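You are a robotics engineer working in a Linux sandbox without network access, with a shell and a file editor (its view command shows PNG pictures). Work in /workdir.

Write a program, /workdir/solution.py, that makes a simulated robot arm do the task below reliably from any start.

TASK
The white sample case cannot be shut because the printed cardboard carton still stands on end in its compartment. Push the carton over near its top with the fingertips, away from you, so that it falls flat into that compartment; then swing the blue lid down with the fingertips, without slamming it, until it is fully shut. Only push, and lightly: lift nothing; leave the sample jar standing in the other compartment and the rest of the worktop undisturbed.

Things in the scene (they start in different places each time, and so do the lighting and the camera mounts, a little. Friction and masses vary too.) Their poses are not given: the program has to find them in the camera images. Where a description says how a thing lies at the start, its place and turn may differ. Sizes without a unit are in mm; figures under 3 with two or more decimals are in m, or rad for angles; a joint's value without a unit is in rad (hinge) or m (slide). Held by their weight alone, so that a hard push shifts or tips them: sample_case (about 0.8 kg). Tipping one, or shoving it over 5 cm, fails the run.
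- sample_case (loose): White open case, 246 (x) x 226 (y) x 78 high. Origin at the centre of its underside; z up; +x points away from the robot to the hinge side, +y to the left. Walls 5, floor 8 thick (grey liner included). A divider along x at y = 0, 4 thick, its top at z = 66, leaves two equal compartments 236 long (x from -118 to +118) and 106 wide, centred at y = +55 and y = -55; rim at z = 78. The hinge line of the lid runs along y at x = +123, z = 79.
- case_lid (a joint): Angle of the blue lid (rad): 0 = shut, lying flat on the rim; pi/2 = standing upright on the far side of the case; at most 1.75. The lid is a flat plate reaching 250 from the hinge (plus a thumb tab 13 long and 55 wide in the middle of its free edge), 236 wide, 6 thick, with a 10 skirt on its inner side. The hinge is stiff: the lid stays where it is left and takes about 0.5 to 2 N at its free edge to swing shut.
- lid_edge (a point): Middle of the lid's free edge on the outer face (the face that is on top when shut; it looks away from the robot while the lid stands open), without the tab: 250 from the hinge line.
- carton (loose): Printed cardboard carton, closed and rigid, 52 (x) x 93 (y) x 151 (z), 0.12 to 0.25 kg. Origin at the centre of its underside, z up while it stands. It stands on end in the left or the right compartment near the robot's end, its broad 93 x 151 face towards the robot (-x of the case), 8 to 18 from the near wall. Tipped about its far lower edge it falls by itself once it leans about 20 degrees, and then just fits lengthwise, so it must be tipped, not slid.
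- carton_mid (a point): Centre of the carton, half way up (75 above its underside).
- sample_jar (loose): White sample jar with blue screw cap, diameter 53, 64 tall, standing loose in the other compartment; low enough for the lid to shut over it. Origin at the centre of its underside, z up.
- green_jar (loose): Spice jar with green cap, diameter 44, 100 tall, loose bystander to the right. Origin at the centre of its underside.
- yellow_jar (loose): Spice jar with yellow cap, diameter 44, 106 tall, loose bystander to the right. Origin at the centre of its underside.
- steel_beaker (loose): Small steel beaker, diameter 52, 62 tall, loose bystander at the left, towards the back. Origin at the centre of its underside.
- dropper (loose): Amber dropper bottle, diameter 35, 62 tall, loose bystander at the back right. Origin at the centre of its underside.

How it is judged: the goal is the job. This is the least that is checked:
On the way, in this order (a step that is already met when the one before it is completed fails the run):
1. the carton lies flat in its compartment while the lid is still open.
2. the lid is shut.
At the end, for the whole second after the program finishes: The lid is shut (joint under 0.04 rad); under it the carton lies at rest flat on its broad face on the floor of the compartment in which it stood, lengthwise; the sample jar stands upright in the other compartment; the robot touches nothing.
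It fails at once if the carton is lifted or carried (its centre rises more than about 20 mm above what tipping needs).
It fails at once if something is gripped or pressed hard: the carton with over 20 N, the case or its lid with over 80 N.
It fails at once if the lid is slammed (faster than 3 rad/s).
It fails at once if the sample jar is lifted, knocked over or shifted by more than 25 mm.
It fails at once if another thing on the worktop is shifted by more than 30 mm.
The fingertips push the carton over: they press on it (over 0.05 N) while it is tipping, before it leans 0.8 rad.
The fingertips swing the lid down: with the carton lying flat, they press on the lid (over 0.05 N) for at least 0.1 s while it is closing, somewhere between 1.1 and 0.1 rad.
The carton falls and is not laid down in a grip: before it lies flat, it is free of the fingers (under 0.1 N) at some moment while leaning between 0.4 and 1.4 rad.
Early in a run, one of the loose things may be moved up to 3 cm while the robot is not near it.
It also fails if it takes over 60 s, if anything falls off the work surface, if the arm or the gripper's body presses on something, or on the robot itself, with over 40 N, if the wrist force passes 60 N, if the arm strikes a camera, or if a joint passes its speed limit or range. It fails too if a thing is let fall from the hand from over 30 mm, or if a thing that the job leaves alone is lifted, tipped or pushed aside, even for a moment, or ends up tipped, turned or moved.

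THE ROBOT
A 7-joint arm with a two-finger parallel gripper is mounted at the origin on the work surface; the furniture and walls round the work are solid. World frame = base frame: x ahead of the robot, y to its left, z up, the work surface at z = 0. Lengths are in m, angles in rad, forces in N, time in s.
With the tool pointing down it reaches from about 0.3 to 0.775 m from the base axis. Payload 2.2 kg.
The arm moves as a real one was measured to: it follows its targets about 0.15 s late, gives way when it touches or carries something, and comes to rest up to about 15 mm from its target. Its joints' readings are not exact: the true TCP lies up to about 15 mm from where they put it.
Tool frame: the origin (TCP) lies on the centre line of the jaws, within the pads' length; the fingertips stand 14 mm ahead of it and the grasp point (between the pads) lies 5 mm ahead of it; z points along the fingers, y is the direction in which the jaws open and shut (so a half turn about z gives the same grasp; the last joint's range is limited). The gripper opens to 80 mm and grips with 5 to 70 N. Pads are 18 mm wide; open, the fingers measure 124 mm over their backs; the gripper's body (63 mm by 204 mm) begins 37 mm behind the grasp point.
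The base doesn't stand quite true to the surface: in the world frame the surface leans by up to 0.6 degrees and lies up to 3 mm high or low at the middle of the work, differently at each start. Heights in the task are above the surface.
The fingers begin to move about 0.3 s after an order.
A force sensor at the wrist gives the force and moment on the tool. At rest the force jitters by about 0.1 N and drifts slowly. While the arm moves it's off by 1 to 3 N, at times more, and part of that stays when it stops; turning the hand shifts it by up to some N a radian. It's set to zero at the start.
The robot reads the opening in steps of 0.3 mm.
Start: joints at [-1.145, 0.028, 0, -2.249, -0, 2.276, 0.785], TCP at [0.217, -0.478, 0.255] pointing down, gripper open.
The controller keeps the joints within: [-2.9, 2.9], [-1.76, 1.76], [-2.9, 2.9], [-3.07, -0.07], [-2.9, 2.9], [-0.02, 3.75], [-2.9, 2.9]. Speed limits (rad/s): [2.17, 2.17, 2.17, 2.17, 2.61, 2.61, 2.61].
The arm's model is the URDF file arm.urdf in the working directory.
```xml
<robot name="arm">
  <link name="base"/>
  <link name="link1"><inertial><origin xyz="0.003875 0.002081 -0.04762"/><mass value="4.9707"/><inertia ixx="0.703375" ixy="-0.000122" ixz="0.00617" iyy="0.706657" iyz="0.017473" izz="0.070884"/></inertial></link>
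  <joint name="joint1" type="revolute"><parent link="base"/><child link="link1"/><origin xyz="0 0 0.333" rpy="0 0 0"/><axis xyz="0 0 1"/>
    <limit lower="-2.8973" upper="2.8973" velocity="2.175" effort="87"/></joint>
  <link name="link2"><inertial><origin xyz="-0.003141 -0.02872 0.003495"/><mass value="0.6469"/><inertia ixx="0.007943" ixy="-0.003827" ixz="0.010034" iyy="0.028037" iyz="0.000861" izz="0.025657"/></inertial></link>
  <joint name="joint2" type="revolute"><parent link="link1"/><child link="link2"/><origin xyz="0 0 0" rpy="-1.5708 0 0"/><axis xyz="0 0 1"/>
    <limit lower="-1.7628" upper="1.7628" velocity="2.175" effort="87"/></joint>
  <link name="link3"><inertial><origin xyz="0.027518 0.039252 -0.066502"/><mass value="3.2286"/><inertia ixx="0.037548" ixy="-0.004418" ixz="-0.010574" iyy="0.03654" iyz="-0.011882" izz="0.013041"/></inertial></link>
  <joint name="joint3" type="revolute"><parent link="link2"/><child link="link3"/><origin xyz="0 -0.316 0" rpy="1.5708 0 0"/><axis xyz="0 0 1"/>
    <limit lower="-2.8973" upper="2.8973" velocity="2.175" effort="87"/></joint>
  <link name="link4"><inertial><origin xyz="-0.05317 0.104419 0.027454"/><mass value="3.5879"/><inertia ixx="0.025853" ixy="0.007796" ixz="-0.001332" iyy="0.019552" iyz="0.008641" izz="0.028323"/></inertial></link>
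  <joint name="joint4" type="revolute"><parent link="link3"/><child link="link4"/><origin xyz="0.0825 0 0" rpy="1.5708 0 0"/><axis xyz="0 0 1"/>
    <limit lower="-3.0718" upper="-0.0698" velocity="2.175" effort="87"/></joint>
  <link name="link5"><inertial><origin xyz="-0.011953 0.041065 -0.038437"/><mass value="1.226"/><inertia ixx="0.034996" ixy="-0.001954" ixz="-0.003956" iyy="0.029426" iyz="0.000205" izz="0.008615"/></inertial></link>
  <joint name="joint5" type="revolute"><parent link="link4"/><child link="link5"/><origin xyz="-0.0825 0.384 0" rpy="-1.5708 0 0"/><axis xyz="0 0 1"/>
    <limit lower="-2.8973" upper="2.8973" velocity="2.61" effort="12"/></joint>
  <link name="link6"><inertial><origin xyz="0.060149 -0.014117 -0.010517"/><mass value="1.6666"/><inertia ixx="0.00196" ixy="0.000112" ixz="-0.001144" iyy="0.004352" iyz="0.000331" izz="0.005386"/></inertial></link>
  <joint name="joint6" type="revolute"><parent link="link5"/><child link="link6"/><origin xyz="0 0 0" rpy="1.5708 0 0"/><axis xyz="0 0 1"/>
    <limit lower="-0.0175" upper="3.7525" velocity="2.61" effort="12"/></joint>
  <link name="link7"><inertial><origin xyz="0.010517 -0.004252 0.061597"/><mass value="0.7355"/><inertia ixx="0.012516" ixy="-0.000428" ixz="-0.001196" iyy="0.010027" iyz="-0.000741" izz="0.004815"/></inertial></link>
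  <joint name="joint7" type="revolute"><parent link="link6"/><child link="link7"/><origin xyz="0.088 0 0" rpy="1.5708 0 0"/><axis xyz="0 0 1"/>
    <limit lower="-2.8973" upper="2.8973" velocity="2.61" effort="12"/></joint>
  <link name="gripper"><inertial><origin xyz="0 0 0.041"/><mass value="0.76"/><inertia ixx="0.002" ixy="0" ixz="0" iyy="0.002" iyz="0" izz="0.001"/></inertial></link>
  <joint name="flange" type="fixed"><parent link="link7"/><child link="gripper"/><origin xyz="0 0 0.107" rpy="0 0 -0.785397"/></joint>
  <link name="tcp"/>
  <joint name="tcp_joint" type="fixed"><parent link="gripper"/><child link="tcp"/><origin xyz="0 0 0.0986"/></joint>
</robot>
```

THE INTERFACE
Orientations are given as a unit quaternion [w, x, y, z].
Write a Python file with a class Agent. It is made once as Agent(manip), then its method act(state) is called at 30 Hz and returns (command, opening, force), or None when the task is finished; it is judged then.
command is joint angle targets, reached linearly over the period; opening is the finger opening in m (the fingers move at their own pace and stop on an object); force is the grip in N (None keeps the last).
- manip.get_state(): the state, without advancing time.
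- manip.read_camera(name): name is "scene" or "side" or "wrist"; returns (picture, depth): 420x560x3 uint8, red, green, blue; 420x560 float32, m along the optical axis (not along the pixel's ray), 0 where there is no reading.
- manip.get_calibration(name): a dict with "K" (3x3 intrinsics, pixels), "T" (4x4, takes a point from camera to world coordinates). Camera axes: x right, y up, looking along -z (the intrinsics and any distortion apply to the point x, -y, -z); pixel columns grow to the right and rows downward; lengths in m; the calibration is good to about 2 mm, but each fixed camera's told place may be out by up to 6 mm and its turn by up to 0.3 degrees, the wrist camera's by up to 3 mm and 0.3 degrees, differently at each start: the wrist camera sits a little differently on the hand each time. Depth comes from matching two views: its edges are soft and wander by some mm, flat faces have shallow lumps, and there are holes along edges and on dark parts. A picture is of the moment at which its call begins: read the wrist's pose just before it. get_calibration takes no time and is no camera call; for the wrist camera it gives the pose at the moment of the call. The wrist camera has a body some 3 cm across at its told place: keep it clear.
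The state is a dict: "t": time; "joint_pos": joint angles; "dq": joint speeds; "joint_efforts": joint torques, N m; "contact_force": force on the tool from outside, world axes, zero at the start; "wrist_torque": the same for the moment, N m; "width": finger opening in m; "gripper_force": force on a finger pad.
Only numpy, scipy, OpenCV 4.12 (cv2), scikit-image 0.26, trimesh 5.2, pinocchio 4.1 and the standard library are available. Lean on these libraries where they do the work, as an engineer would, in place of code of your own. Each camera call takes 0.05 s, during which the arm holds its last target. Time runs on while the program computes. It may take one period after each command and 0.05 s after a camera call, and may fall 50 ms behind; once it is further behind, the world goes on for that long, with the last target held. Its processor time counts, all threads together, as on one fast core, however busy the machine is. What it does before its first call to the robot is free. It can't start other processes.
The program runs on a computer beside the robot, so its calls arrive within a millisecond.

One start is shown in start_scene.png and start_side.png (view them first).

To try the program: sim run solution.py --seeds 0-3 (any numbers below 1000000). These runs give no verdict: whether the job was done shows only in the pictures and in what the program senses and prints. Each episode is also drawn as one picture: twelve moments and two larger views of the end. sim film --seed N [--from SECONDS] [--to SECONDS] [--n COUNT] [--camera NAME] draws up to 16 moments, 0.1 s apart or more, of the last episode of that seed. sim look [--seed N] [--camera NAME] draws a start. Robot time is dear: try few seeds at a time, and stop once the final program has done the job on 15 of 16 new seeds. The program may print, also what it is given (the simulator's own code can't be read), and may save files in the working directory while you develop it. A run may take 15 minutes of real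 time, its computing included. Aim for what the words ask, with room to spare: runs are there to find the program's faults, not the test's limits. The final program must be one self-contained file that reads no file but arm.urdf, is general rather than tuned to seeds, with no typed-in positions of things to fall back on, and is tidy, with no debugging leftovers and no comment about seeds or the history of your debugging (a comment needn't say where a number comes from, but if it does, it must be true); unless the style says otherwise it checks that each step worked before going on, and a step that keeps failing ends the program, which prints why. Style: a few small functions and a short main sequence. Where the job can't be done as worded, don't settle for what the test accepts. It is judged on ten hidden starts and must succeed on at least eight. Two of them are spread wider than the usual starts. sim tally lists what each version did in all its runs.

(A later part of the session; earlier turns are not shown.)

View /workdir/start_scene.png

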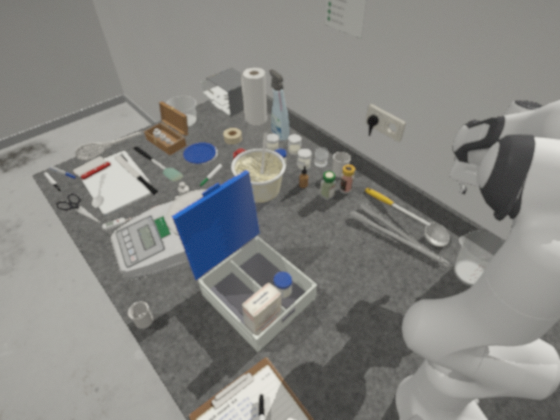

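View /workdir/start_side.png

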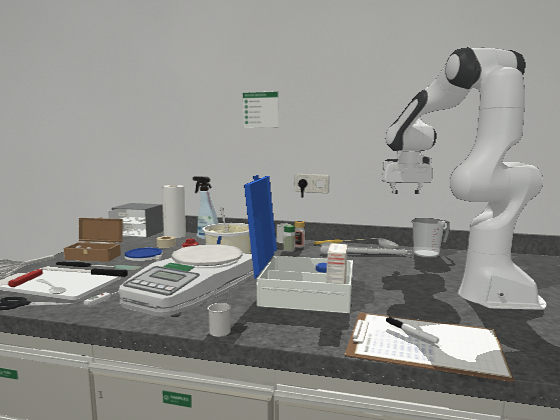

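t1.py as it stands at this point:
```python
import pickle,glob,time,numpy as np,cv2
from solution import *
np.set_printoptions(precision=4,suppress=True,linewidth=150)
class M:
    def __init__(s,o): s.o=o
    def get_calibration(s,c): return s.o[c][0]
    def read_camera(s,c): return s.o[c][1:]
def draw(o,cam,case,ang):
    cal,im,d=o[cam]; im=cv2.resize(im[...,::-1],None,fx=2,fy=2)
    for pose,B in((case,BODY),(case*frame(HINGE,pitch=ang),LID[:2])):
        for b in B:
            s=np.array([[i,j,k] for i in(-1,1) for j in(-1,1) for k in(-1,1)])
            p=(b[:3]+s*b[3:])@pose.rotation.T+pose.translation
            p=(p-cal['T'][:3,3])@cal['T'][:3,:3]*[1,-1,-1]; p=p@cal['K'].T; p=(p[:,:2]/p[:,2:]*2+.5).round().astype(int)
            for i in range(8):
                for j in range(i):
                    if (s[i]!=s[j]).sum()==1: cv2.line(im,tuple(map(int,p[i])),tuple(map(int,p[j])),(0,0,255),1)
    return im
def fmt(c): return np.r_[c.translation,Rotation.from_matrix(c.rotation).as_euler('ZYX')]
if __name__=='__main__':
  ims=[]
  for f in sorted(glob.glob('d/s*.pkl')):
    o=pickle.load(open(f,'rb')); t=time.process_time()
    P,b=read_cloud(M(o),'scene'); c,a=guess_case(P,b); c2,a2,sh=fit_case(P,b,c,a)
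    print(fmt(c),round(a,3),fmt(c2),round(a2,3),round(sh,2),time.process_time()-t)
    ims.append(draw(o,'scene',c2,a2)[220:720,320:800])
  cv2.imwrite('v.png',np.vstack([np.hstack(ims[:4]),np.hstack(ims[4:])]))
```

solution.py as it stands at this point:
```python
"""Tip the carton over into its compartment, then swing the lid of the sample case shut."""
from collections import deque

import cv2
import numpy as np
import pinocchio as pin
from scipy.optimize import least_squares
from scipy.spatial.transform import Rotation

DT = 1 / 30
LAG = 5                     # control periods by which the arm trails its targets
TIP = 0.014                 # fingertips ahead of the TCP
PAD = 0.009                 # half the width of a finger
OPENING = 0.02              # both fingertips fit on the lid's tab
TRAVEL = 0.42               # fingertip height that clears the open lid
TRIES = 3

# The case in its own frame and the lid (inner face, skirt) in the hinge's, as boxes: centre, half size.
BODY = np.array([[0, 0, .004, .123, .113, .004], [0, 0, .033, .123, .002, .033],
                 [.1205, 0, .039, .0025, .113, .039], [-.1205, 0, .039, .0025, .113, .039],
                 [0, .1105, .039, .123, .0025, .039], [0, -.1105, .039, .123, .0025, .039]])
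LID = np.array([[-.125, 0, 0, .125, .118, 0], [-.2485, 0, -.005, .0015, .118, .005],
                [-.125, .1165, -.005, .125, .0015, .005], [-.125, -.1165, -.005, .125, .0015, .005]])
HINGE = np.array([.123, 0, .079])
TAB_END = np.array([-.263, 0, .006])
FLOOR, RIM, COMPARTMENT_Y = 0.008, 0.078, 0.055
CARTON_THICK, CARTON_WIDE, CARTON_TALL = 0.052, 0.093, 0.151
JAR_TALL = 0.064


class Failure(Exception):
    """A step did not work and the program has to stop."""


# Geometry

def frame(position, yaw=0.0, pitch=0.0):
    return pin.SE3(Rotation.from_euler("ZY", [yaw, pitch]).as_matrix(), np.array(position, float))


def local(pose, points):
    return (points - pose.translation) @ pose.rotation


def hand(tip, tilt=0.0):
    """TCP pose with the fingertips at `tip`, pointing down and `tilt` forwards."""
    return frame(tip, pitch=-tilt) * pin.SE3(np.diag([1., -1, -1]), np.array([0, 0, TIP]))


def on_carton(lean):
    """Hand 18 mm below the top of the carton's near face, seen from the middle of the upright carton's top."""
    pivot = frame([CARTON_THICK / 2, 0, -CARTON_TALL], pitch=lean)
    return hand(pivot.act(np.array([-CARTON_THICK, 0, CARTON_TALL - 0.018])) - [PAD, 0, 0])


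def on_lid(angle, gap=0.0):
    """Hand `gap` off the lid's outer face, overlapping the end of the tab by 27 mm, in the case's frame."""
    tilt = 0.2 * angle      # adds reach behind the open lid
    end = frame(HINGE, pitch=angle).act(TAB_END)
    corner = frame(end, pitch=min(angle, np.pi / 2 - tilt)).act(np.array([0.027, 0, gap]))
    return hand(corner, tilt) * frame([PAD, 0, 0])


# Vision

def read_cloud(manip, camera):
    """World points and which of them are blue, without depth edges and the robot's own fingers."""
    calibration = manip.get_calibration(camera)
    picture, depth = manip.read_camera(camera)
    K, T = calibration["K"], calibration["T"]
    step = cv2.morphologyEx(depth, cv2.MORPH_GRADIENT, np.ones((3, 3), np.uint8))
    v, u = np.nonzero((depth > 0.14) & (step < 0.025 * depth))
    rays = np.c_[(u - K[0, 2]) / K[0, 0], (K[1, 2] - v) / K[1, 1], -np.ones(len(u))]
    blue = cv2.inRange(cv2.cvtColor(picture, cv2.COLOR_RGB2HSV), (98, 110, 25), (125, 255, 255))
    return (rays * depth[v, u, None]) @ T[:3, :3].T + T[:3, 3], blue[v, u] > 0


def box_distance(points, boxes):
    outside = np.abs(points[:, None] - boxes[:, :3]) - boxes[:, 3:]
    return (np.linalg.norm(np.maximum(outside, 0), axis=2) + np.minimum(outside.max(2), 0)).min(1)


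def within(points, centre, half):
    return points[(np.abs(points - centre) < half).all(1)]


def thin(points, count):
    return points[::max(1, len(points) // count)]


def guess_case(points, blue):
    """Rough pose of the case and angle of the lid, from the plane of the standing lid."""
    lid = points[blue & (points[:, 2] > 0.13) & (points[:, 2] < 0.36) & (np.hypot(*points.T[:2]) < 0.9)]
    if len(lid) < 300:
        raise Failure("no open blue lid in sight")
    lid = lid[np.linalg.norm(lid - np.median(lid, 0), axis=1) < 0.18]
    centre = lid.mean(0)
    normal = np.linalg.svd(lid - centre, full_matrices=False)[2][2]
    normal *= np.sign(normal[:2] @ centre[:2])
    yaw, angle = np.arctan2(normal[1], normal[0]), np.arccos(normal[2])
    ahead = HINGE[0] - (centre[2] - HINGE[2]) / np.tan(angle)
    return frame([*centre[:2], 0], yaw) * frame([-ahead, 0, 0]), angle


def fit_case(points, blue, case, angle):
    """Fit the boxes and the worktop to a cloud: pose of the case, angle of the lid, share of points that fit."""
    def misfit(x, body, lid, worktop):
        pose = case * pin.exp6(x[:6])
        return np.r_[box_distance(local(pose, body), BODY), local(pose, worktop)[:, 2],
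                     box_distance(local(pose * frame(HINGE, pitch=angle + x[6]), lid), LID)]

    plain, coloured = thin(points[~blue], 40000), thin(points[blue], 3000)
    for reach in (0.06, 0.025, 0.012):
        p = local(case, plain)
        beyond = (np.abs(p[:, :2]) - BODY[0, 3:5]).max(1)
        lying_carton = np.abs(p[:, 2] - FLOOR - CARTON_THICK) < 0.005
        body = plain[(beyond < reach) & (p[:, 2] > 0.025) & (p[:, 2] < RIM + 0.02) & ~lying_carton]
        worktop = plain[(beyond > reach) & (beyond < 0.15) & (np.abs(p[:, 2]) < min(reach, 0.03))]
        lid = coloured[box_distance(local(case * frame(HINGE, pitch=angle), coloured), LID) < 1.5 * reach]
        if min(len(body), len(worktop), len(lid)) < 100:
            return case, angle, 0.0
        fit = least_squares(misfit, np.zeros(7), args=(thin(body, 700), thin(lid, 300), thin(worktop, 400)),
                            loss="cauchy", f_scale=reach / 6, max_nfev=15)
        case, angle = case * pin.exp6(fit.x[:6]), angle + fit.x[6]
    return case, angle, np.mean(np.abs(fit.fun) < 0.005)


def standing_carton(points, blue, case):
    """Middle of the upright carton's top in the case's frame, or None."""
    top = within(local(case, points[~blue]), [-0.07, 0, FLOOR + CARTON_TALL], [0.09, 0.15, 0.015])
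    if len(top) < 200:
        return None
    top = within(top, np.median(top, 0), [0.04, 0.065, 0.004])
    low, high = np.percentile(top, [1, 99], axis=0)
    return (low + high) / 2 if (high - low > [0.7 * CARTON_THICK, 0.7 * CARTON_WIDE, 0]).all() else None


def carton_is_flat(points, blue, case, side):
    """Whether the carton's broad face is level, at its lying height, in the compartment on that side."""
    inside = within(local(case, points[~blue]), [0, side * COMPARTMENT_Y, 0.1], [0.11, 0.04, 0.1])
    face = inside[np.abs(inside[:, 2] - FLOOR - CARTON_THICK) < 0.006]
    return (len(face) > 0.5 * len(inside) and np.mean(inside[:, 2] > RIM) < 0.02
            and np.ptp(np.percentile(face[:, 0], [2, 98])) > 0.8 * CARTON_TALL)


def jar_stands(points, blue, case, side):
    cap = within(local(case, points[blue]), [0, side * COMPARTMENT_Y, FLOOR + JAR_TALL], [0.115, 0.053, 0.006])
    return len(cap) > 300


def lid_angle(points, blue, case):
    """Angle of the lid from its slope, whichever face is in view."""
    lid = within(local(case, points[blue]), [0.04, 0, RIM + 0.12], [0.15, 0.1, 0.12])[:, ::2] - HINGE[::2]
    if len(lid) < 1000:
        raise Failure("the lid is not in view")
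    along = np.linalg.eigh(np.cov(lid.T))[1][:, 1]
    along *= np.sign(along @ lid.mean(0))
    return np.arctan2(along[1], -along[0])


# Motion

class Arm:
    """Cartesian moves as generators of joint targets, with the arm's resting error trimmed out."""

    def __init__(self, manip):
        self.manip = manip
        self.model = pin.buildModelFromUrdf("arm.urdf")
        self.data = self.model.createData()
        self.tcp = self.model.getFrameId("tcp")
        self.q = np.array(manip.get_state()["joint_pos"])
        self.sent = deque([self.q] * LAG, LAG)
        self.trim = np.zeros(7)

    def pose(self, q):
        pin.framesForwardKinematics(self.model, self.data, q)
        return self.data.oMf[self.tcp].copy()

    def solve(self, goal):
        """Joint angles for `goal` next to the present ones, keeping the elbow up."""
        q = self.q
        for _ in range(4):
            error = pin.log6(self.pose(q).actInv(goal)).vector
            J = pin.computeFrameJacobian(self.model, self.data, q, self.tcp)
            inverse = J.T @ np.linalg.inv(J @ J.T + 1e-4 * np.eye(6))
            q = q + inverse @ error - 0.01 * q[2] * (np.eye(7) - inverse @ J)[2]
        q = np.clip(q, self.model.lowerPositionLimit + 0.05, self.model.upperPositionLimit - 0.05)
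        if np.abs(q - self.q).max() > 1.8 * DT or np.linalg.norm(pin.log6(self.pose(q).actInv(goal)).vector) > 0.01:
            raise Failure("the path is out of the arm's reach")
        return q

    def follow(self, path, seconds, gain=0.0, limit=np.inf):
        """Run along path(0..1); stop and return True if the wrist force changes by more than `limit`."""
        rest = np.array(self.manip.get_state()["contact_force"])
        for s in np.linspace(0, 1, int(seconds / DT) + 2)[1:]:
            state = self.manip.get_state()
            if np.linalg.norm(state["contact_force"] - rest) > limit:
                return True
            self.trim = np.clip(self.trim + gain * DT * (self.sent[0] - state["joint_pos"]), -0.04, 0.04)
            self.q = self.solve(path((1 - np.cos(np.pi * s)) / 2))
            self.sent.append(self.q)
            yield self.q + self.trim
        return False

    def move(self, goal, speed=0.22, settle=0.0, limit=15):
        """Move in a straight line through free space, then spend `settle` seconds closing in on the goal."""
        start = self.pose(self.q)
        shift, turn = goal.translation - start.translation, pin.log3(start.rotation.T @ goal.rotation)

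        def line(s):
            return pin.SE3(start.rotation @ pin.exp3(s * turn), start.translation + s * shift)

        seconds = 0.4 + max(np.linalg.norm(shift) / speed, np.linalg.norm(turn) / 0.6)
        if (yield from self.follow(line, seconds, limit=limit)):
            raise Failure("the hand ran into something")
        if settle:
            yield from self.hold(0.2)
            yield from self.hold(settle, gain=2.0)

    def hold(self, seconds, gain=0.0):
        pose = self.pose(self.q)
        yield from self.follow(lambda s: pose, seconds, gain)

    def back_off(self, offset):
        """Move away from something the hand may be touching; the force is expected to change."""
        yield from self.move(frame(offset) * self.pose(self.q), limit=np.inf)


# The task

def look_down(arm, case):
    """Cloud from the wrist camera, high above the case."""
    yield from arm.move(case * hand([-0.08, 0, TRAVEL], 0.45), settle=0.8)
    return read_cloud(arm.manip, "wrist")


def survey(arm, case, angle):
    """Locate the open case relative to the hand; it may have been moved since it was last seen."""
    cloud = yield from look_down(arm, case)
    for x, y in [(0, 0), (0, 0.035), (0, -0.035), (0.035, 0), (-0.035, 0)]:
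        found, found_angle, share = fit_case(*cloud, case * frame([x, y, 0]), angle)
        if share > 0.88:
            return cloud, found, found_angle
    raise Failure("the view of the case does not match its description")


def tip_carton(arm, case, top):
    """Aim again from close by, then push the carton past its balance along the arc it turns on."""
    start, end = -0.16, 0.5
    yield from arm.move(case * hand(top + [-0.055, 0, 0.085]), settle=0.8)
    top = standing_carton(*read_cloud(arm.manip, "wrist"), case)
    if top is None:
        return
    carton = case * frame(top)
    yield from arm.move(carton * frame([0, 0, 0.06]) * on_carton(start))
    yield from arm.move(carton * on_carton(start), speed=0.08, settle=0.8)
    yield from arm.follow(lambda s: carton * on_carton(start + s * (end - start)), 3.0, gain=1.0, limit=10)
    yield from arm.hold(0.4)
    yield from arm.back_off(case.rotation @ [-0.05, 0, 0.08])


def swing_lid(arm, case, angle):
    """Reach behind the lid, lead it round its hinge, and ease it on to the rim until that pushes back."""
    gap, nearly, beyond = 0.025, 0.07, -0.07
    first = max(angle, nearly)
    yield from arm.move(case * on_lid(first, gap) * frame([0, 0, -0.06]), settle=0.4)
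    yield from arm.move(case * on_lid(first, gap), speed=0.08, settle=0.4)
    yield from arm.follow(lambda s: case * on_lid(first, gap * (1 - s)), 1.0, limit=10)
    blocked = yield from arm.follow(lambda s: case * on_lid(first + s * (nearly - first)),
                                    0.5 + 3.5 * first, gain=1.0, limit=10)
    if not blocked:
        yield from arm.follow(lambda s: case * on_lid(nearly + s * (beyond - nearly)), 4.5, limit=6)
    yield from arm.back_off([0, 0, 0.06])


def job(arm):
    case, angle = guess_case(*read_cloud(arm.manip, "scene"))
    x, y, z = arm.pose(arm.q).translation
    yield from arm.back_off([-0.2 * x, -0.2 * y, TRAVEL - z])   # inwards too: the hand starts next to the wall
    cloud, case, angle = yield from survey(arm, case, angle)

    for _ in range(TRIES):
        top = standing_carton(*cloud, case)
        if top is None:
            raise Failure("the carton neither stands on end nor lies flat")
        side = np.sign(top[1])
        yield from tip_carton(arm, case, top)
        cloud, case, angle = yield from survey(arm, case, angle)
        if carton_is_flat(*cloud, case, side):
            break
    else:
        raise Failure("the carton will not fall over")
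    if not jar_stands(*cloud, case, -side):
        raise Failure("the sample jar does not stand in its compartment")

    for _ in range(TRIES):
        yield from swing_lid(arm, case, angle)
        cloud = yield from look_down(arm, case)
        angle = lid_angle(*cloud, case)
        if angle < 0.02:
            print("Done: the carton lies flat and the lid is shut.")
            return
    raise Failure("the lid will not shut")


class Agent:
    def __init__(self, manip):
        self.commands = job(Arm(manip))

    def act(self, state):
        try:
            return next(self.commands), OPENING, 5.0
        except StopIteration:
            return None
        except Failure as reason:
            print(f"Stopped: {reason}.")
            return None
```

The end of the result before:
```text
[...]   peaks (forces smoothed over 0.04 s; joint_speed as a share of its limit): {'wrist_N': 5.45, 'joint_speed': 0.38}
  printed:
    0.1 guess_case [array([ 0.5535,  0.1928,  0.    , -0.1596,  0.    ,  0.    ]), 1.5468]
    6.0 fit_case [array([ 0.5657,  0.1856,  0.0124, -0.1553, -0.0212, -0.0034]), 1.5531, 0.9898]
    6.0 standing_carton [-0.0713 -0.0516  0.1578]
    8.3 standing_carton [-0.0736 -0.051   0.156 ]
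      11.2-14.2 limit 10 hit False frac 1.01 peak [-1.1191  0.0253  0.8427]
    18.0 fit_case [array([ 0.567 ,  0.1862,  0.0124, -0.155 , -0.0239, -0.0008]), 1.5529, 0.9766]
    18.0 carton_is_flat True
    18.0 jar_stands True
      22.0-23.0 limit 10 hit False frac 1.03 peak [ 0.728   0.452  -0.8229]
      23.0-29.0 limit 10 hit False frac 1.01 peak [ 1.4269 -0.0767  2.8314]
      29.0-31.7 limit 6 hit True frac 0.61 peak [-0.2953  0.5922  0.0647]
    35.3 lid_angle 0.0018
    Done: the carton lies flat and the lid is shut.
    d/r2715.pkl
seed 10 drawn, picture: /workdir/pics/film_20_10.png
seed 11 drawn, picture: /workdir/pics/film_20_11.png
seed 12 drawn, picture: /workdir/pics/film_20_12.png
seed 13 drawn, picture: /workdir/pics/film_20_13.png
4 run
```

```bash
cd /workdir; cat > t8.py <<'E'
from t1 import *
import solution as S, itertools
rows=[]
for n in [1047,58,2696,2715]:
    log,v=pickle.load(open('d/r%d.pkl'%n,'rb'))
    c,a=guess_case(*read_cloud(M(v[0]),'scene')); cl=[read_cloud(M(x),'wrist') for x in v[1:]]
    c1,a,_=fit_case(*cl[0],c,a); c2,a,_=fit_case(*cl[2],c1,a)
    jar=[np.median(within(local(cc,x[0][x[1]]),[0,0,.072],[.115,.11,.006]),0) for cc,x in ((c1,cl[0]),(c2,cl[2]))]
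    s=-np.sign(jar[0][1]); f=within(local(c2,cl[2][0]),[0,s*.055,.06],[.113,.03,.002])
    lid=within(local(c2,cl[3][0][cl[3][1]]),[0,0,.085],[.2,.2,.01]); k=(abs(lid[:,1])>.04)&(abs(lid[:,1])<.1)
    print('jar shift',(jar[1]-jar[0])*1e3,'carton x',np.percentile(f[:,0],[1,99]),'lid x',np.percentile(lid[k,0],[.1,99.9]),'y',np.percentile(lid[:,1],[.1,99.9]),'z',np.median(lid[:,2]))
    rows.append(np.hstack([cv2.resize(im,(448,336),interpolation=cv2.INTER_AREA) for im in [draw(v[1],'wrist',c1,a),v[2]['wrist'][1][...,::-1],draw(v[3],'wrist',c2,a),draw(v[4],'wrist',c2,0)]]))
cv2.imwrite('v.png',np.vstack(rows))
class Mn:
    q=np.array([-1.145, 0.028, 0, -2.249, -0, 2.276, 0.785])
    def get_state(s): return {'joint_pos':s.q,'contact_force':np.zeros(3)}
S.read_cloud=lambda *a:(0,0)
for x,y,yaw,ang in itertools.product([.45,.48,.60],[-.2,0,.22],[-.45,0,.45],[1.75]):
    m=Mn(); arm=Arm(m); case=frame([x,y,0],yaw); top=np.array([-.084,-.055*np.sign(y+1e-3),.159]); S.standing_carton=lambda *a:top
    def g():
        px,py,pz=arm.pose(arm.q).translation
        yield from arm.back_off([-.2*px,-.2*py,TRAVEL-pz]); yield from look_down(arm,case); st[0]='carton'; yield from tip_carton(arm,case,top); yield from look_down(arm,case); st[0]='lid'; yield from swing_lid(arm,case,ang); yield from look_down(arm,case)
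    st=['look']; Q=[]
    try:
        for _ in g(): m.q=arm.sent[0]; Q.append(arm.q)
        r='ok'
    except Failure: r='FAIL '+st[0]
    Q=np.array(Q); print(x,y,yaw,r,'maxspeed %.2f'%(abs(np.diff(Q,axis=0)).max()*30),'q4',Q[:,3].min().round(2),Q[:,3].max().round(2),'q7',Q[:,6].max().round(2))
E
OMP_NUM_THREADS=1 python t8.py
```

View /workdir/v.png

```text
jar shift [ 1.2103 -0.2467  0.0592] carton x [-0.0366  0.0919] lid x [-0.1238  0.1227] y [-0.1149  0.1153] z 0.0848635876360726
jar shift [0.0401 0.8574 0.0056] carton x [-0.0388  0.0892] lid x [-0.1246  0.1219] y [-0.1153  0.1152] z 0.08490729757731455
jar shift [ 1.1367 -1.5798  0.0908] carton x [-0.0334  0.0994] lid x [-0.125   0.1231] y [-0.1156  0.1157] z 0.08536809751072579
jar shift [0.666  0.5665 0.1824] carton x [-0.028   0.1001] lid x [-0.1247  0.1223] y [-0.1149  0.1153] z 0.08512301878536989
0.45 -0.2 -0.45 ok maxspeed 0.85 q4 -2.85 -1.76 q7 0.98
0.45 -0.2 0 ok maxspeed 0.77 q4 -2.91 -1.79 q7 0.79
0.45 -0.2 0.45 ok maxspeed 0.64 q4 -2.83 -1.89 q7 0.79
0.45 0 -0.45 FAIL carton maxspeed 0.58 q4 -3.02 -2.25 q7 1.24
0.45 0 0 ok maxspeed 0.89 q4 -2.99 -1.93 q7 0.79
0.45 0 0.45 ok maxspeed 0.79 q4 -2.86 -1.97 q7 0.79
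0.45 0.22 -0.45 ok maxspeed 0.61 q4 -2.79 -1.87 q7 2.14
0.45 0.22 0 ok maxspeed 0.76 q4 -2.88 -1.76 q7 1.54
0.45 0.22 0.45 ok maxspeed 0.84 q4 -2.84 -1.72 q7 0.79
0.48 -0.2 -0.45 ok maxspeed 0.88 q4 -2.76 -1.63 q7 1.0
0.48 -0.2 0 ok maxspeed 0.80 q4 -2.82 -1.67 q7 0.79
0.48 -0.2 0.45 ok maxspeed 0.63 q4 -2.75 -1.78 q7 0.79
0.48 0 -0.45 ok maxspeed 0.77 q4 -2.94 -1.85 q7 1.52
0.48 0 0 ok maxspeed 0.86 q4 -2.9 -1.81 q7 0.79
0.48 0 0.45 ok maxspeed 0.77 q4 -2.77 -1.85 q7 0.79
0.48 0.22 -0.45 ok maxspeed 0.58 q4 -2.72 -1.76 q7 2.11
0.48 0.22 0 ok maxspeed 0.80 q4 -2.8 -1.64 q7 1.5
0.48 0.22 0.45 ok maxspeed 0.90 q4 -2.75 -1.59 q7 0.79
0.6 -0.2 -0.45 ok maxspeed 1.30 q4 -2.4 -0.79 q7 1.06
0.6 -0.2 0 ok maxspeed 1.23 q4 -2.46 -0.86 q7 0.79
0.6 -0.2 0.45 ok maxspeed 0.88 q4 -2.41 -1.14 q7 0.79
0.6 0 -0.45 ok maxspeed 0.99 q4 -2.57 -1.23 q7 1.54
0.6 0 0 ok maxspeed 1.11 q4 -2.52 -1.14 q7 0.79
0.6 0 0.45 ok maxspeed 0.99 q4 -2.46 -1.23 q7 0.79
0.6 0.22 -0.45 ok maxspeed 0.89 q4 -2.59 -1.1 q7 1.98
0.6 0.22 0 ok maxspeed 1.27 q4 -2.6 -0.78 q7 1.38
0.6 0.22 0.45 ok maxspeed 1.39 q4 -2.58 -0.63 q7 0.79
```

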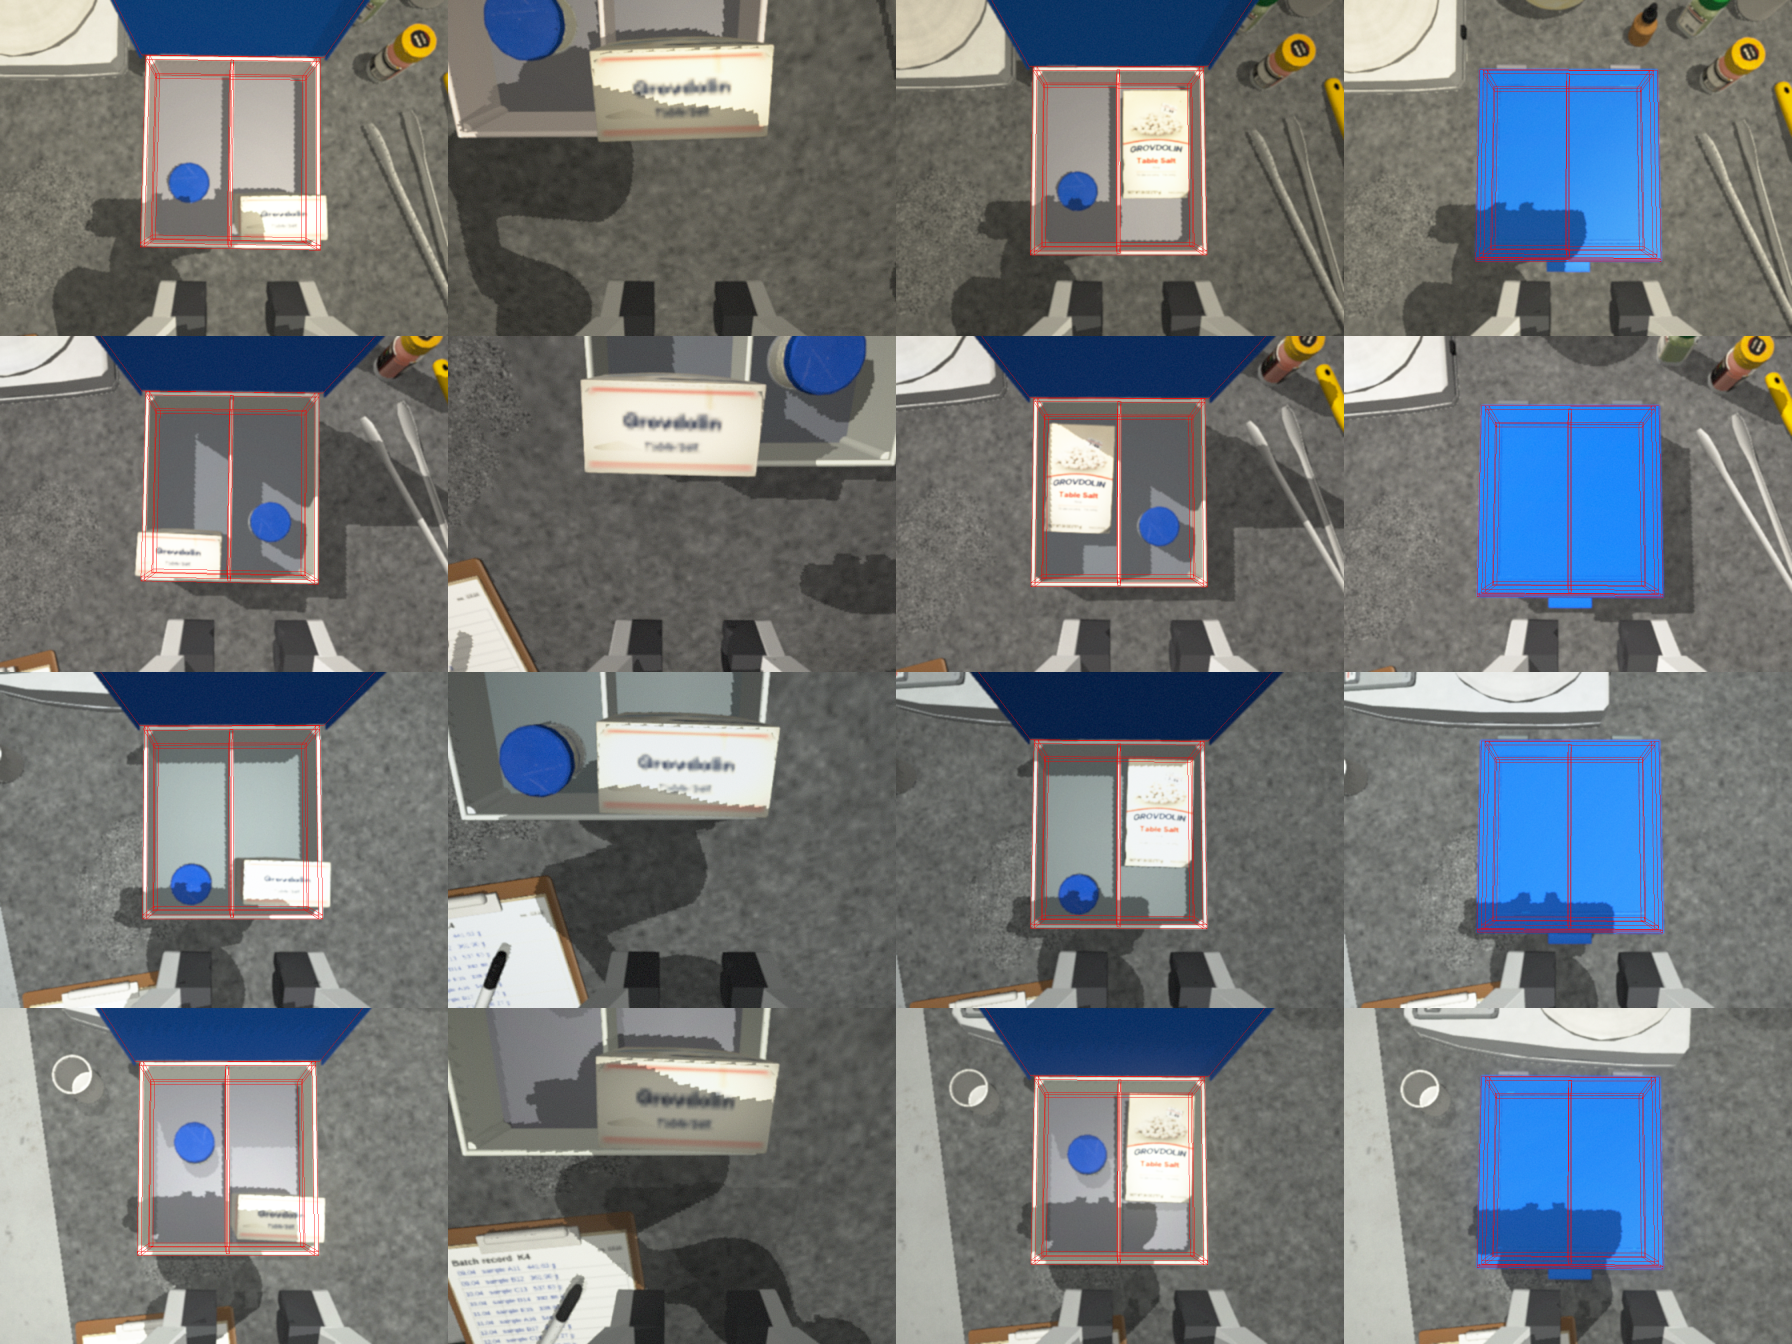

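```bash
cd /workdir; sed -i 's/top + \[-0.055, 0, 0.085\]/top + [-0.04, 0, 0.085]/; s/> 0.8 \* CARTON_TALL/> 0.7 * CARTON_TALL/' solution.py; sed -i 's/^def jar_stands(points, blue, case, side):/&\n    """Whether the jar'"'"'s blue cap is at its standing height in the compartment on that side."""/' solution.py; cat solution.py | sed -n 25,400p; sim run solution.py --seeds 100-107
```

```text
TAB_END = np.array([-.263, 0, .006])
FLOOR, RIM, COMPARTMENT_Y = 0.008, 0.078, 0.055
CARTON_THICK, CARTON_WIDE, CARTON_TALL = 0.052, 0.093, 0.151
JAR_TALL = 0.064


class Failure(Exception):
    """A step did not work and the program has to stop."""


# Geometry

def frame(position, yaw=0.0, pitch=0.0):
    return pin.SE3(Rotation.from_euler("ZY", [yaw, pitch]).as_matrix(), np.array(position, float))


def local(pose, points):
    return (points - pose.translation) @ pose.rotation


def hand(tip, tilt=0.0):
    """TCP pose with the fingertips at `tip`, pointing down and `tilt` forwards."""
    return frame(tip, pitch=-tilt) * pin.SE3(np.diag([1., -1, -1]), np.array([0, 0, TIP]))


def on_carton(lean):
    """Hand 18 mm below the top of the carton's near face, seen from the middle of the upright carton's top."""
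    pivot = frame([CARTON_THICK / 2, 0, -CARTON_TALL], pitch=lean)
    return hand(pivot.act(np.array([-CARTON_THICK, 0, CARTON_TALL - 0.018])) - [PAD, 0, 0])


def on_lid(angle, gap=0.0):
    """Hand `gap` off the lid's outer face, overlapping the end of the tab by 27 mm, in the case's frame."""
    tilt = 0.2 * angle      # adds reach behind the open lid
    end = frame(HINGE, pitch=angle).act(TAB_END)
    corner = frame(end, pitch=min(angle, np.pi / 2 - tilt)).act(np.array([0.027, 0, gap]))
    return hand(corner, tilt) * frame([PAD, 0, 0])


# Vision

def read_cloud(manip, camera):
    """World points and which of them are blue, without depth edges and the robot's own fingers."""
    calibration = manip.get_calibration(camera)
    picture, depth = manip.read_camera(camera)
    K, T = calibration["K"], calibration["T"]
    step = cv2.morphologyEx(depth, cv2.MORPH_GRADIENT, np.ones((3, 3), np.uint8))
    v, u = np.nonzero((depth > 0.14) & (step < 0.025 * depth))
    rays = np.c_[(u - K[0, 2]) / K[0, 0], (K[1, 2] - v) / K[1, 1], -np.ones(len(u))]
    blue = cv2.inRange(cv2.cvtColor(picture, cv2.COLOR_RGB2HSV), (98, 110, 25), (125, 255, 255))
    return (rays * depth[v, u, None]) @ T[:3, :3].T + T[:3, 3], blue[v, u] > 0


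def box_distance(points, boxes):
    outside = np.abs(points[:, None] - boxes[:, :3]) - boxes[:, 3:]
    return (np.linalg.norm(np.maximum(outside, 0), axis=2) + np.minimum(outside.max(2), 0)).min(1)


def within(points, centre, half):
    return points[(np.abs(points - centre) < half).all(1)]


def thin(points, count):
    return points[::max(1, len(points) // count)]


def guess_case(points, blue):
    """Rough pose of the case and angle of the lid, from the plane of the standing lid."""
    lid = points[blue & (points[:, 2] > 0.13) & (points[:, 2] < 0.36) & (np.hypot(*points.T[:2]) < 0.9)]
    if len(lid) < 300:
        raise Failure("no open blue lid in sight")
    lid = lid[np.linalg.norm(lid - np.median(lid, 0), axis=1) < 0.18]
    centre = lid.mean(0)
    normal = np.linalg.svd(lid - centre, full_matrices=False)[2][2]
    normal *= np.sign(normal[:2] @ centre[:2])
    yaw, angle = np.arctan2(normal[1], normal[0]), np.arccos(normal[2])
    ahead = HINGE[0] - (centre[2] - HINGE[2]) / np.tan(angle)
    return frame([*centre[:2], 0], yaw) * frame([-ahead, 0, 0]), angle


def fit_case(points, blue, case, angle):
    """Fit the boxes and the worktop to a cloud: pose of the case, angle of the lid, share of points that fit."""
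    def misfit(x, body, lid, worktop):
        pose = case * pin.exp6(x[:6])
        return np.r_[box_distance(local(pose, body), BODY), local(pose, worktop)[:, 2],
                     box_distance(local(pose * frame(HINGE, pitch=angle + x[6]), lid), LID)]

    plain, coloured = thin(points[~blue], 40000), thin(points[blue], 3000)
    for reach in (0.06, 0.025, 0.012):
        p = local(case, plain)
        beyond = (np.abs(p[:, :2]) - BODY[0, 3:5]).max(1)
        lying_carton = np.abs(p[:, 2] - FLOOR - CARTON_THICK) < 0.005
        body = plain[(beyond < reach) & (p[:, 2] > 0.025) & (p[:, 2] < RIM + 0.02) & ~lying_carton]
        worktop = plain[(beyond > reach) & (beyond < 0.15) & (np.abs(p[:, 2]) < min(reach, 0.03))]
        lid = coloured[box_distance(local(case * frame(HINGE, pitch=angle), coloured), LID) < 1.5 * reach]
        if min(len(body), len(worktop), len(lid)) < 100:
            return case, angle, 0.0
        fit = least_squares(misfit, np.zeros(7), args=(thin(body, 700), thin(lid, 300), thin(worktop, 400)),
                            loss="cauchy", f_scale=reach / 6, max_nfev=15)
        case, angle = case * pin.exp6(fit.x[:6]), angle + fit.x[6]
    return case, angle, np.mean(np.abs(fit.fun) < 0.005)


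def standing_carton(points, blue, case):
    """Middle of the upright carton's top in the case's frame, or None."""
    top = within(local(case, points[~blue]), [-0.07, 0, FLOOR + CARTON_TALL], [0.09, 0.15, 0.015])
    if len(top) < 200:
        return None
    top = within(top, np.median(top, 0), [0.04, 0.065, 0.004])
    low, high = np.percentile(top, [1, 99], axis=0)
    return (low + high) / 2 if (high - low > [0.7 * CARTON_THICK, 0.7 * CARTON_WIDE, 0]).all() else None


def carton_is_flat(points, blue, case, side):
    """Whether the carton's broad face is level, at its lying height, in the compartment on that side."""
    inside = within(local(case, points[~blue]), [0, side * COMPARTMENT_Y, 0.1], [0.11, 0.04, 0.1])
    face = inside[np.abs(inside[:, 2] - FLOOR - CARTON_THICK) < 0.006]
    return (len(face) > 0.5 * len(inside) and np.mean(inside[:, 2] > RIM) < 0.02
            and np.ptp(np.percentile(face[:, 0], [2, 98])) > 0.7 * CARTON_TALL)


def jar_stands(points, blue, case, side):
    """Whether the jar's blue cap is at its standing height in the compartment on that side."""
    cap = within(local(case, points[blue]), [0, side * COMPARTMENT_Y, FLOOR + JAR_TALL], [0.115, 0.053, 0.006])
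    return len(cap) > 300


def lid_angle(points, blue, case):
    """Angle of the lid from its slope, whichever face is in view."""
    lid = within(local(case, points[blue]), [0.04, 0, RIM + 0.12], [0.15, 0.1, 0.12])[:, ::2] - HINGE[::2]
    if len(lid) < 1000:
        raise Failure("the lid is not in view")
    along = np.linalg.eigh(np.cov(lid.T))[1][:, 1]
    along *= np.sign(along @ lid.mean(0))
    return np.arctan2(along[1], -along[0])


# Motion

class Arm:
    """Cartesian moves as generators of joint targets, with the arm's resting error trimmed out."""

    def __init__(self, manip):
        self.manip = manip
        self.model = pin.buildModelFromUrdf("arm.urdf")
        self.data = self.model.createData()
        self.tcp = self.model.getFrameId("tcp")
        self.q = np.array(manip.get_state()["joint_pos"])
        self.sent = deque([self.q] * LAG, LAG)
        self.trim = np.zeros(7)

    def pose(self, q):
        pin.framesForwardKinematics(self.model, self.data, q)
        return self.data.oMf[self.tcp].copy()

    def solve(self, goal):
        """Joint angles for `goal` next to the present ones, keeping the elbow up."""
        q = self.q
        for _ in range(4):
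            error = pin.log6(self.pose(q).actInv(goal)).vector
            J = pin.computeFrameJacobian(self.model, self.data, q, self.tcp)
            inverse = J.T @ np.linalg.inv(J @ J.T + 1e-4 * np.eye(6))
            q = q + inverse @ error - 0.01 * q[2] * (np.eye(7) - inverse @ J)[2]
        q = np.clip(q, self.model.lowerPositionLimit + 0.05, self.model.upperPositionLimit - 0.05)
        if np.abs(q - self.q).max() > 1.8 * DT or np.linalg.norm(pin.log6(self.pose(q).actInv(goal)).vector) > 0.01:
            raise Failure("the path is out of the arm's reach")
        return q

    def follow(self, path, seconds, gain=0.0, limit=np.inf):
        """Run along path(0..1); stop and return True if the wrist force changes by more than `limit`."""
        rest = np.array(self.manip.get_state()["contact_force"])
        for s in np.linspace(0, 1, int(seconds / DT) + 2)[1:]:
            state = self.manip.get_state()
            if np.linalg.norm(state["contact_force"] - rest) > limit:
                return True
            self.trim = np.clip(self.trim + gain * DT * (self.sent[0] - state["joint_pos"]), -0.04, 0.04)
            self.q = self.solve(path((1 - np.cos(np.pi * s)) / 2))
            self.sent.append(self.q)
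            yield self.q + self.trim
        return False

    def move(self, goal, speed=0.22, settle=0.0, limit=15):
        """Move in a straight line through free space, then spend `settle` seconds closing in on the goal."""
        start = self.pose(self.q)
        shift, turn = goal.translation - start.translation, pin.log3(start.rotation.T @ goal.rotation)

        def line(s):
            return pin.SE3(start.rotation @ pin.exp3(s * turn), start.translation + s * shift)

        seconds = 0.4 + max(np.linalg.norm(shift) / speed, np.linalg.norm(turn) / 0.6)
        if (yield from self.follow(line, seconds, limit=limit)):
            raise Failure("the hand ran into something")
        if settle:
            yield from self.hold(0.2)
            yield from self.hold(settle, gain=2.0)

    def hold(self, seconds, gain=0.0):
        pose = self.pose(self.q)
        yield from self.follow(lambda s: pose, seconds, gain)

    def back_off(self, offset):
        """Move away from something the hand may be touching; the force is expected to change."""
        yield from self.move(frame(offset) * self.pose(self.q), limit=np.inf)


# The task

def look_down(arm, case):
    """Cloud from the wrist camera, high above the case."""
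    yield from arm.move(case * hand([-0.08, 0, TRAVEL], 0.45), settle=0.8)
    return read_cloud(arm.manip, "wrist")


def survey(arm, case, angle):
    """Locate the open case relative to the hand; it may have been moved since it was last seen."""
    cloud = yield from look_down(arm, case)
    for x, y in [(0, 0), (0, 0.035), (0, -0.035), (0.035, 0), (-0.035, 0)]:
        found, found_angle, share = fit_case(*cloud, case * frame([x, y, 0]), angle)
        if share > 0.88:
            return cloud, found, found_angle
    raise Failure("the view of the case does not match its description")


def tip_carton(arm, case, top):
    """Aim again from close by, then push the carton past its balance along the arc it turns on."""
    start, end = -0.16, 0.5
    yield from arm.move(case * hand(top + [-0.04, 0, 0.085]), settle=0.8)
    top = standing_carton(*read_cloud(arm.manip, "wrist"), case)
    if top is None:
        return
    carton = case * frame(top)
    yield from arm.move(carton * frame([0, 0, 0.06]) * on_carton(start))
    yield from arm.move(carton * on_carton(start), speed=0.08, settle=0.8)
    yield from arm.follow(lambda s: carton * on_carton(start + s * (end - start)), 3.0, gain=1.0, limit=10)
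    yield from arm.hold(0.4)
    yield from arm.back_off(case.rotation @ [-0.05, 0, 0.08])


def swing_lid(arm, case, angle):
    """Reach behind the lid, lead it round its hinge, and ease it on to the rim until that pushes back."""
    gap, nearly, beyond = 0.025, 0.07, -0.07
    first = max(angle, nearly)
    yield from arm.move(case * on_lid(first, gap) * frame([0, 0, -0.06]), settle=0.4)
    yield from arm.move(case * on_lid(first, gap), speed=0.08, settle=0.4)
    yield from arm.follow(lambda s: case * on_lid(first, gap * (1 - s)), 1.0, limit=10)
    blocked = yield from arm.follow(lambda s: case * on_lid(first + s * (nearly - first)),
                                    0.5 + 3.5 * first, gain=1.0, limit=10)
    if not blocked:
        yield from arm.follow(lambda s: case * on_lid(nearly + s * (beyond - nearly)), 4.5, limit=6)
    yield from arm.back_off([0, 0, 0.06])


def job(arm):
    case, angle = guess_case(*read_cloud(arm.manip, "scene"))
    x, y, z = arm.pose(arm.q).translation
    yield from arm.back_off([-0.2 * x, -0.2 * y, TRAVEL - z])   # inwards too: the hand starts next to the wall
    cloud, case, angle = yield from survey(arm, case, angle)

    for _ in range(TRIES):
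        top = standing_carton(*cloud, case)
        if top is None:
            raise Failure("the carton neither stands on end nor lies flat")
        side = np.sign(top[1])
        yield from tip_carton(arm, case, top)
        cloud, case, angle = yield from survey(arm, case, angle)
        if carton_is_flat(*cloud, case, side):
            break
    else:
        raise Failure("the carton will not fall over")
    if not jar_stands(*cloud, case, -side):
        raise Failure("the sample jar does not stand in its compartment")

    for _ in range(TRIES):
        yield from swing_lid(arm, case, angle)
        cloud = yield from look_down(arm, case)
        angle = lid_angle(*cloud, case)
        if angle < 0.02:
            print("Done: the carton lies flat and the lid is shut.")
            return
    raise Failure("the lid will not shut")


class Agent:
    def __init__(self, manip):
        self.commands = job(Arm(manip))

    def act(self, state):
        try:
            return next(self.commands), OPENING, 5.0
        except StopIteration:
            return None
        except Failure as reason:
            print(f"Stopped: {reason}.")
            return None
seed 100: ran (35.77 s, 0.28 s of it while the program computed)
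  peaks (forces smoothed over 0.04 s; joint_speed as a share of its limit): {'wrist_N': 7.81, 'joint_speed': 0.39}
  printed:
    Done: the carton lies flat and the lid is shut.
seed 101: ran (35.44 s, 0.23 s of it while the program computed)
  peaks (forces smoothed over 0.04 s; joint_speed as a share of its limit): {'wrist_N': 8.39, 'joint_speed': 0.4}
  printed:
    Done: the carton lies flat and the lid is shut.
seed 102: ran (35.96 s, 0.17 s of it while the program computed)
  peaks (forces smoothed over 0.04 s; joint_speed as a share of its limit): {'wrist_N': 8.71, 'joint_speed': 0.39}
  printed:
    Done: the carton lies flat and the lid is shut.
seed 103: ran (36.53 s, 0.24 s of it while the program computed)
  peaks (forces smoothed over 0.04 s; joint_speed as a share of its limit): {'wrist_N': 6.33, 'joint_speed': 0.34}
  printed:
    Done: the carton lies flat and the lid is shut.
seed 104: ran (36.02 s, 0.2 s of it while the program computed)
  peaks (forces smoothed over 0.04 s; joint_speed as a share of its limit): {'wrist_N': 9.13, 'joint_speed': 0.39}
  printed:
    Done: the carton lies flat and the lid is shut.
seed 105: ran (36.48 s, 0.23 s of it while the program computed)
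  peaks (forces smoothed over 0.04 s; joint_speed as a share of its limit): {'wrist_N': 7.45, 'joint_speed': 0.38}
  printed:
    Done: the carton lies flat and the lid is shut.
seed 106: ran (35.37 s, 0.18 s of it while the program computed)
  peaks (forces smoothed over 0.04 s; joint_speed as a share of its limit): {'wrist_N': 8.3, 'joint_speed': 0.39}
  printed:
    Done: the carton lies flat and the lid is shut.
seed 107: ran (35.18 s, 0.2 s of it while the program computed)
  peaks (forces smoothed over 0.04 s; joint_speed as a share of its limit): {'wrist_N': 7.97, 'joint_speed': 0.38}
  printed:
    Done: the carton lies flat and the lid is shut.
seed 100 drawn, picture: /workdir/pics/film_28_100.png
seed 101 drawn, picture: /workdir/pics/film_28_101.png
seed 102 drawn, picture: /workdir/pics/film_28_102.png
seed 103 drawn, picture: /workdir/pics/film_28_103.png
seed 104 drawn, picture: /workdir/pics/film_28_104.png
seed 105 drawn, picture: /workdir/pics/film_28_105.png
seed 106 drawn, picture: /workdir/pics/film_28_106.png
seed 107 drawn, picture: /workdir/pics/film_28_107.png
8 run
```

```bash
cd /workdir; sim run solution.py --seeds 108-115 | grep -v drawn; sim tally; python - <<'E'
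import cv2,glob,numpy as np
T=[]
for s in range(100,116):
    im=cv2.imread(glob.glob('pics/film_*_%d.png'%s)[0])
    a=im[225:450,600:900][40:210,50:230]; b=im[675:,600:][200:370,190:470]
    t=cv2.resize(np.hstack([a,b]),None,fx=1.15,fy=1.15); cv2.putText(t,str(s),(4,16),0,.6,(0,255,255),2); T.append(t)
cv2.imwrite('v.png',np.vstack([np.hstack(T[i:i+4]) for i in range(0,16,4)]))
E
```

View /workdir/v.png

```text
seed 108: ran (34.92 s, 0.2 s of it while the program computed)
  peaks (forces smoothed over 0.04 s; joint_speed as a share of its limit): {'wrist_N': 9.1, 'joint_speed': 0.41}
  printed:
    Done: the carton lies flat and the lid is shut.
seed 109: ran (36.41 s, 0.26 s of it while the program computed)
  peaks (forces smoothed over 0.04 s; joint_speed as a share of its limit): {'wrist_N': 7.4, 'joint_speed': 0.35}
  printed:
    Done: the carton lies flat and the lid is shut.
seed 110: ran (35.68 s, 0.2 s of it while the program computed)
  peaks (forces smoothed over 0.04 s; joint_speed as a share of its limit): {'wrist_N': 8.81, 'joint_speed': 0.4}
  printed:
    Done: the carton lies flat and the lid is shut.
seed 111: ran (35.6 s, 0.22 s of it while the program computed)
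  peaks (forces smoothed over 0.04 s; joint_speed as a share of its limit): {'wrist_N': 8.38, 'joint_speed': 0.38}
  printed:
    Done: the carton lies flat and the lid is shut.
seed 112: ran (36.85 s, 0.2 s of it while the program computed)
  peaks (forces smoothed over 0.04 s; joint_speed as a share of its limit): {'wrist_N': 7.06, 'joint_speed': 0.32}
  printed:
    Done: the carton lies flat and the lid is shut.
seed 113: ran (35.49 s, 0.17 s of it while the program computed)
  peaks (forces smoothed over 0.04 s; joint_speed as a share of its limit): {'wrist_N': 7.55, 'joint_speed': 0.37}
  printed:
    Done: the carton lies flat and the lid is shut.
seed 114: ran (35.34 s, 0.19 s of it while the program computed)
  peaks (forces smoothed over 0.04 s; joint_speed as a share of its limit): {'wrist_N': 8.39, 'joint_speed': 0.36}
  printed:
    Done: the carton lies flat and the lid is shut.
seed 115: ran (35.42 s, 0.2 s of it while the program computed)
  peaks (forces smoothed over 0.04 s; joint_speed as a share of its limit): {'wrist_N': 8.95, 'joint_speed': 0.41}
  printed:
    Done: the carton lies flat and the lid is shut.
8 run
version 1, cap.py: 8 runs, on seeds 0-7; peak wrist force 0 N, highest fall 0 mm, largest shift of a thing to be left alone 0 mm
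version 2, cap2.py: 3 runs, on seeds 0-2; peak wrist force 4 N, highest fall 0 mm, largest shift of a thing to be left alone 0 mm
version 3, cap2.py: 3 runs, on seeds 0-2; peak wrist force 4 N, highest fall 0 mm, largest shift of a thing to be left alone 0 mm
version 4, dev.py: 2 runs, on seeds 1,4; peak wrist force 11 N, highest fall 0 mm, largest shift of a thing to be left alone 0 mm
version 5, dev.py: 4 runs, on seeds 10-13; peak wrist force 10 N, highest fall 0 mm, largest shift of a thing to be left alone 0 mm
version 6, solution.py as it stands: 16 runs, on seeds 100-115; peak wrist force 9 N, highest fall 0 mm, largest shift of a thing to be left alone 0 mm
```

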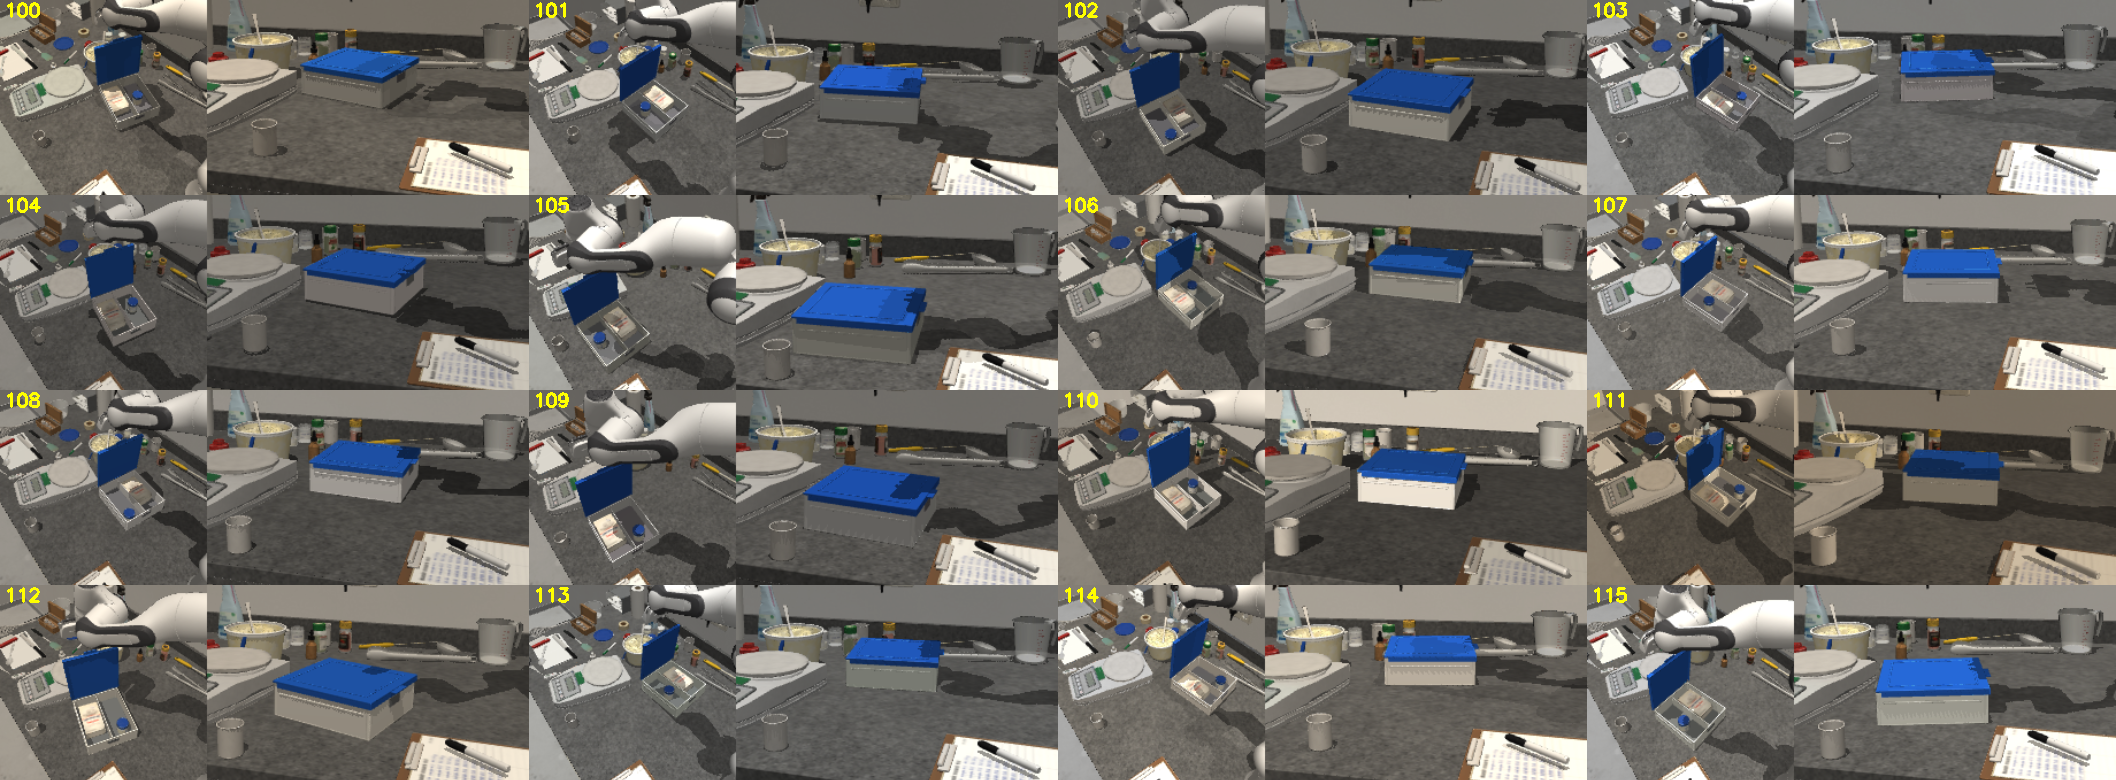

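```bash
cd /workdir; rm -rf d __pycache__ cap.py cap2.py dev.py tail.txt t[1-8].py v.py v2.py v.png w.png; ls; sim tally | tail -1
```

```text
arm.urdf
pics
solution.py
start_scene.png
start_side.png
version 6, solution.py as it stands: 16 runs, on seeds 100-115; peak wrist force 9 N, highest fall 0 mm, largest shift of a thing to be left alone 0 mm
```

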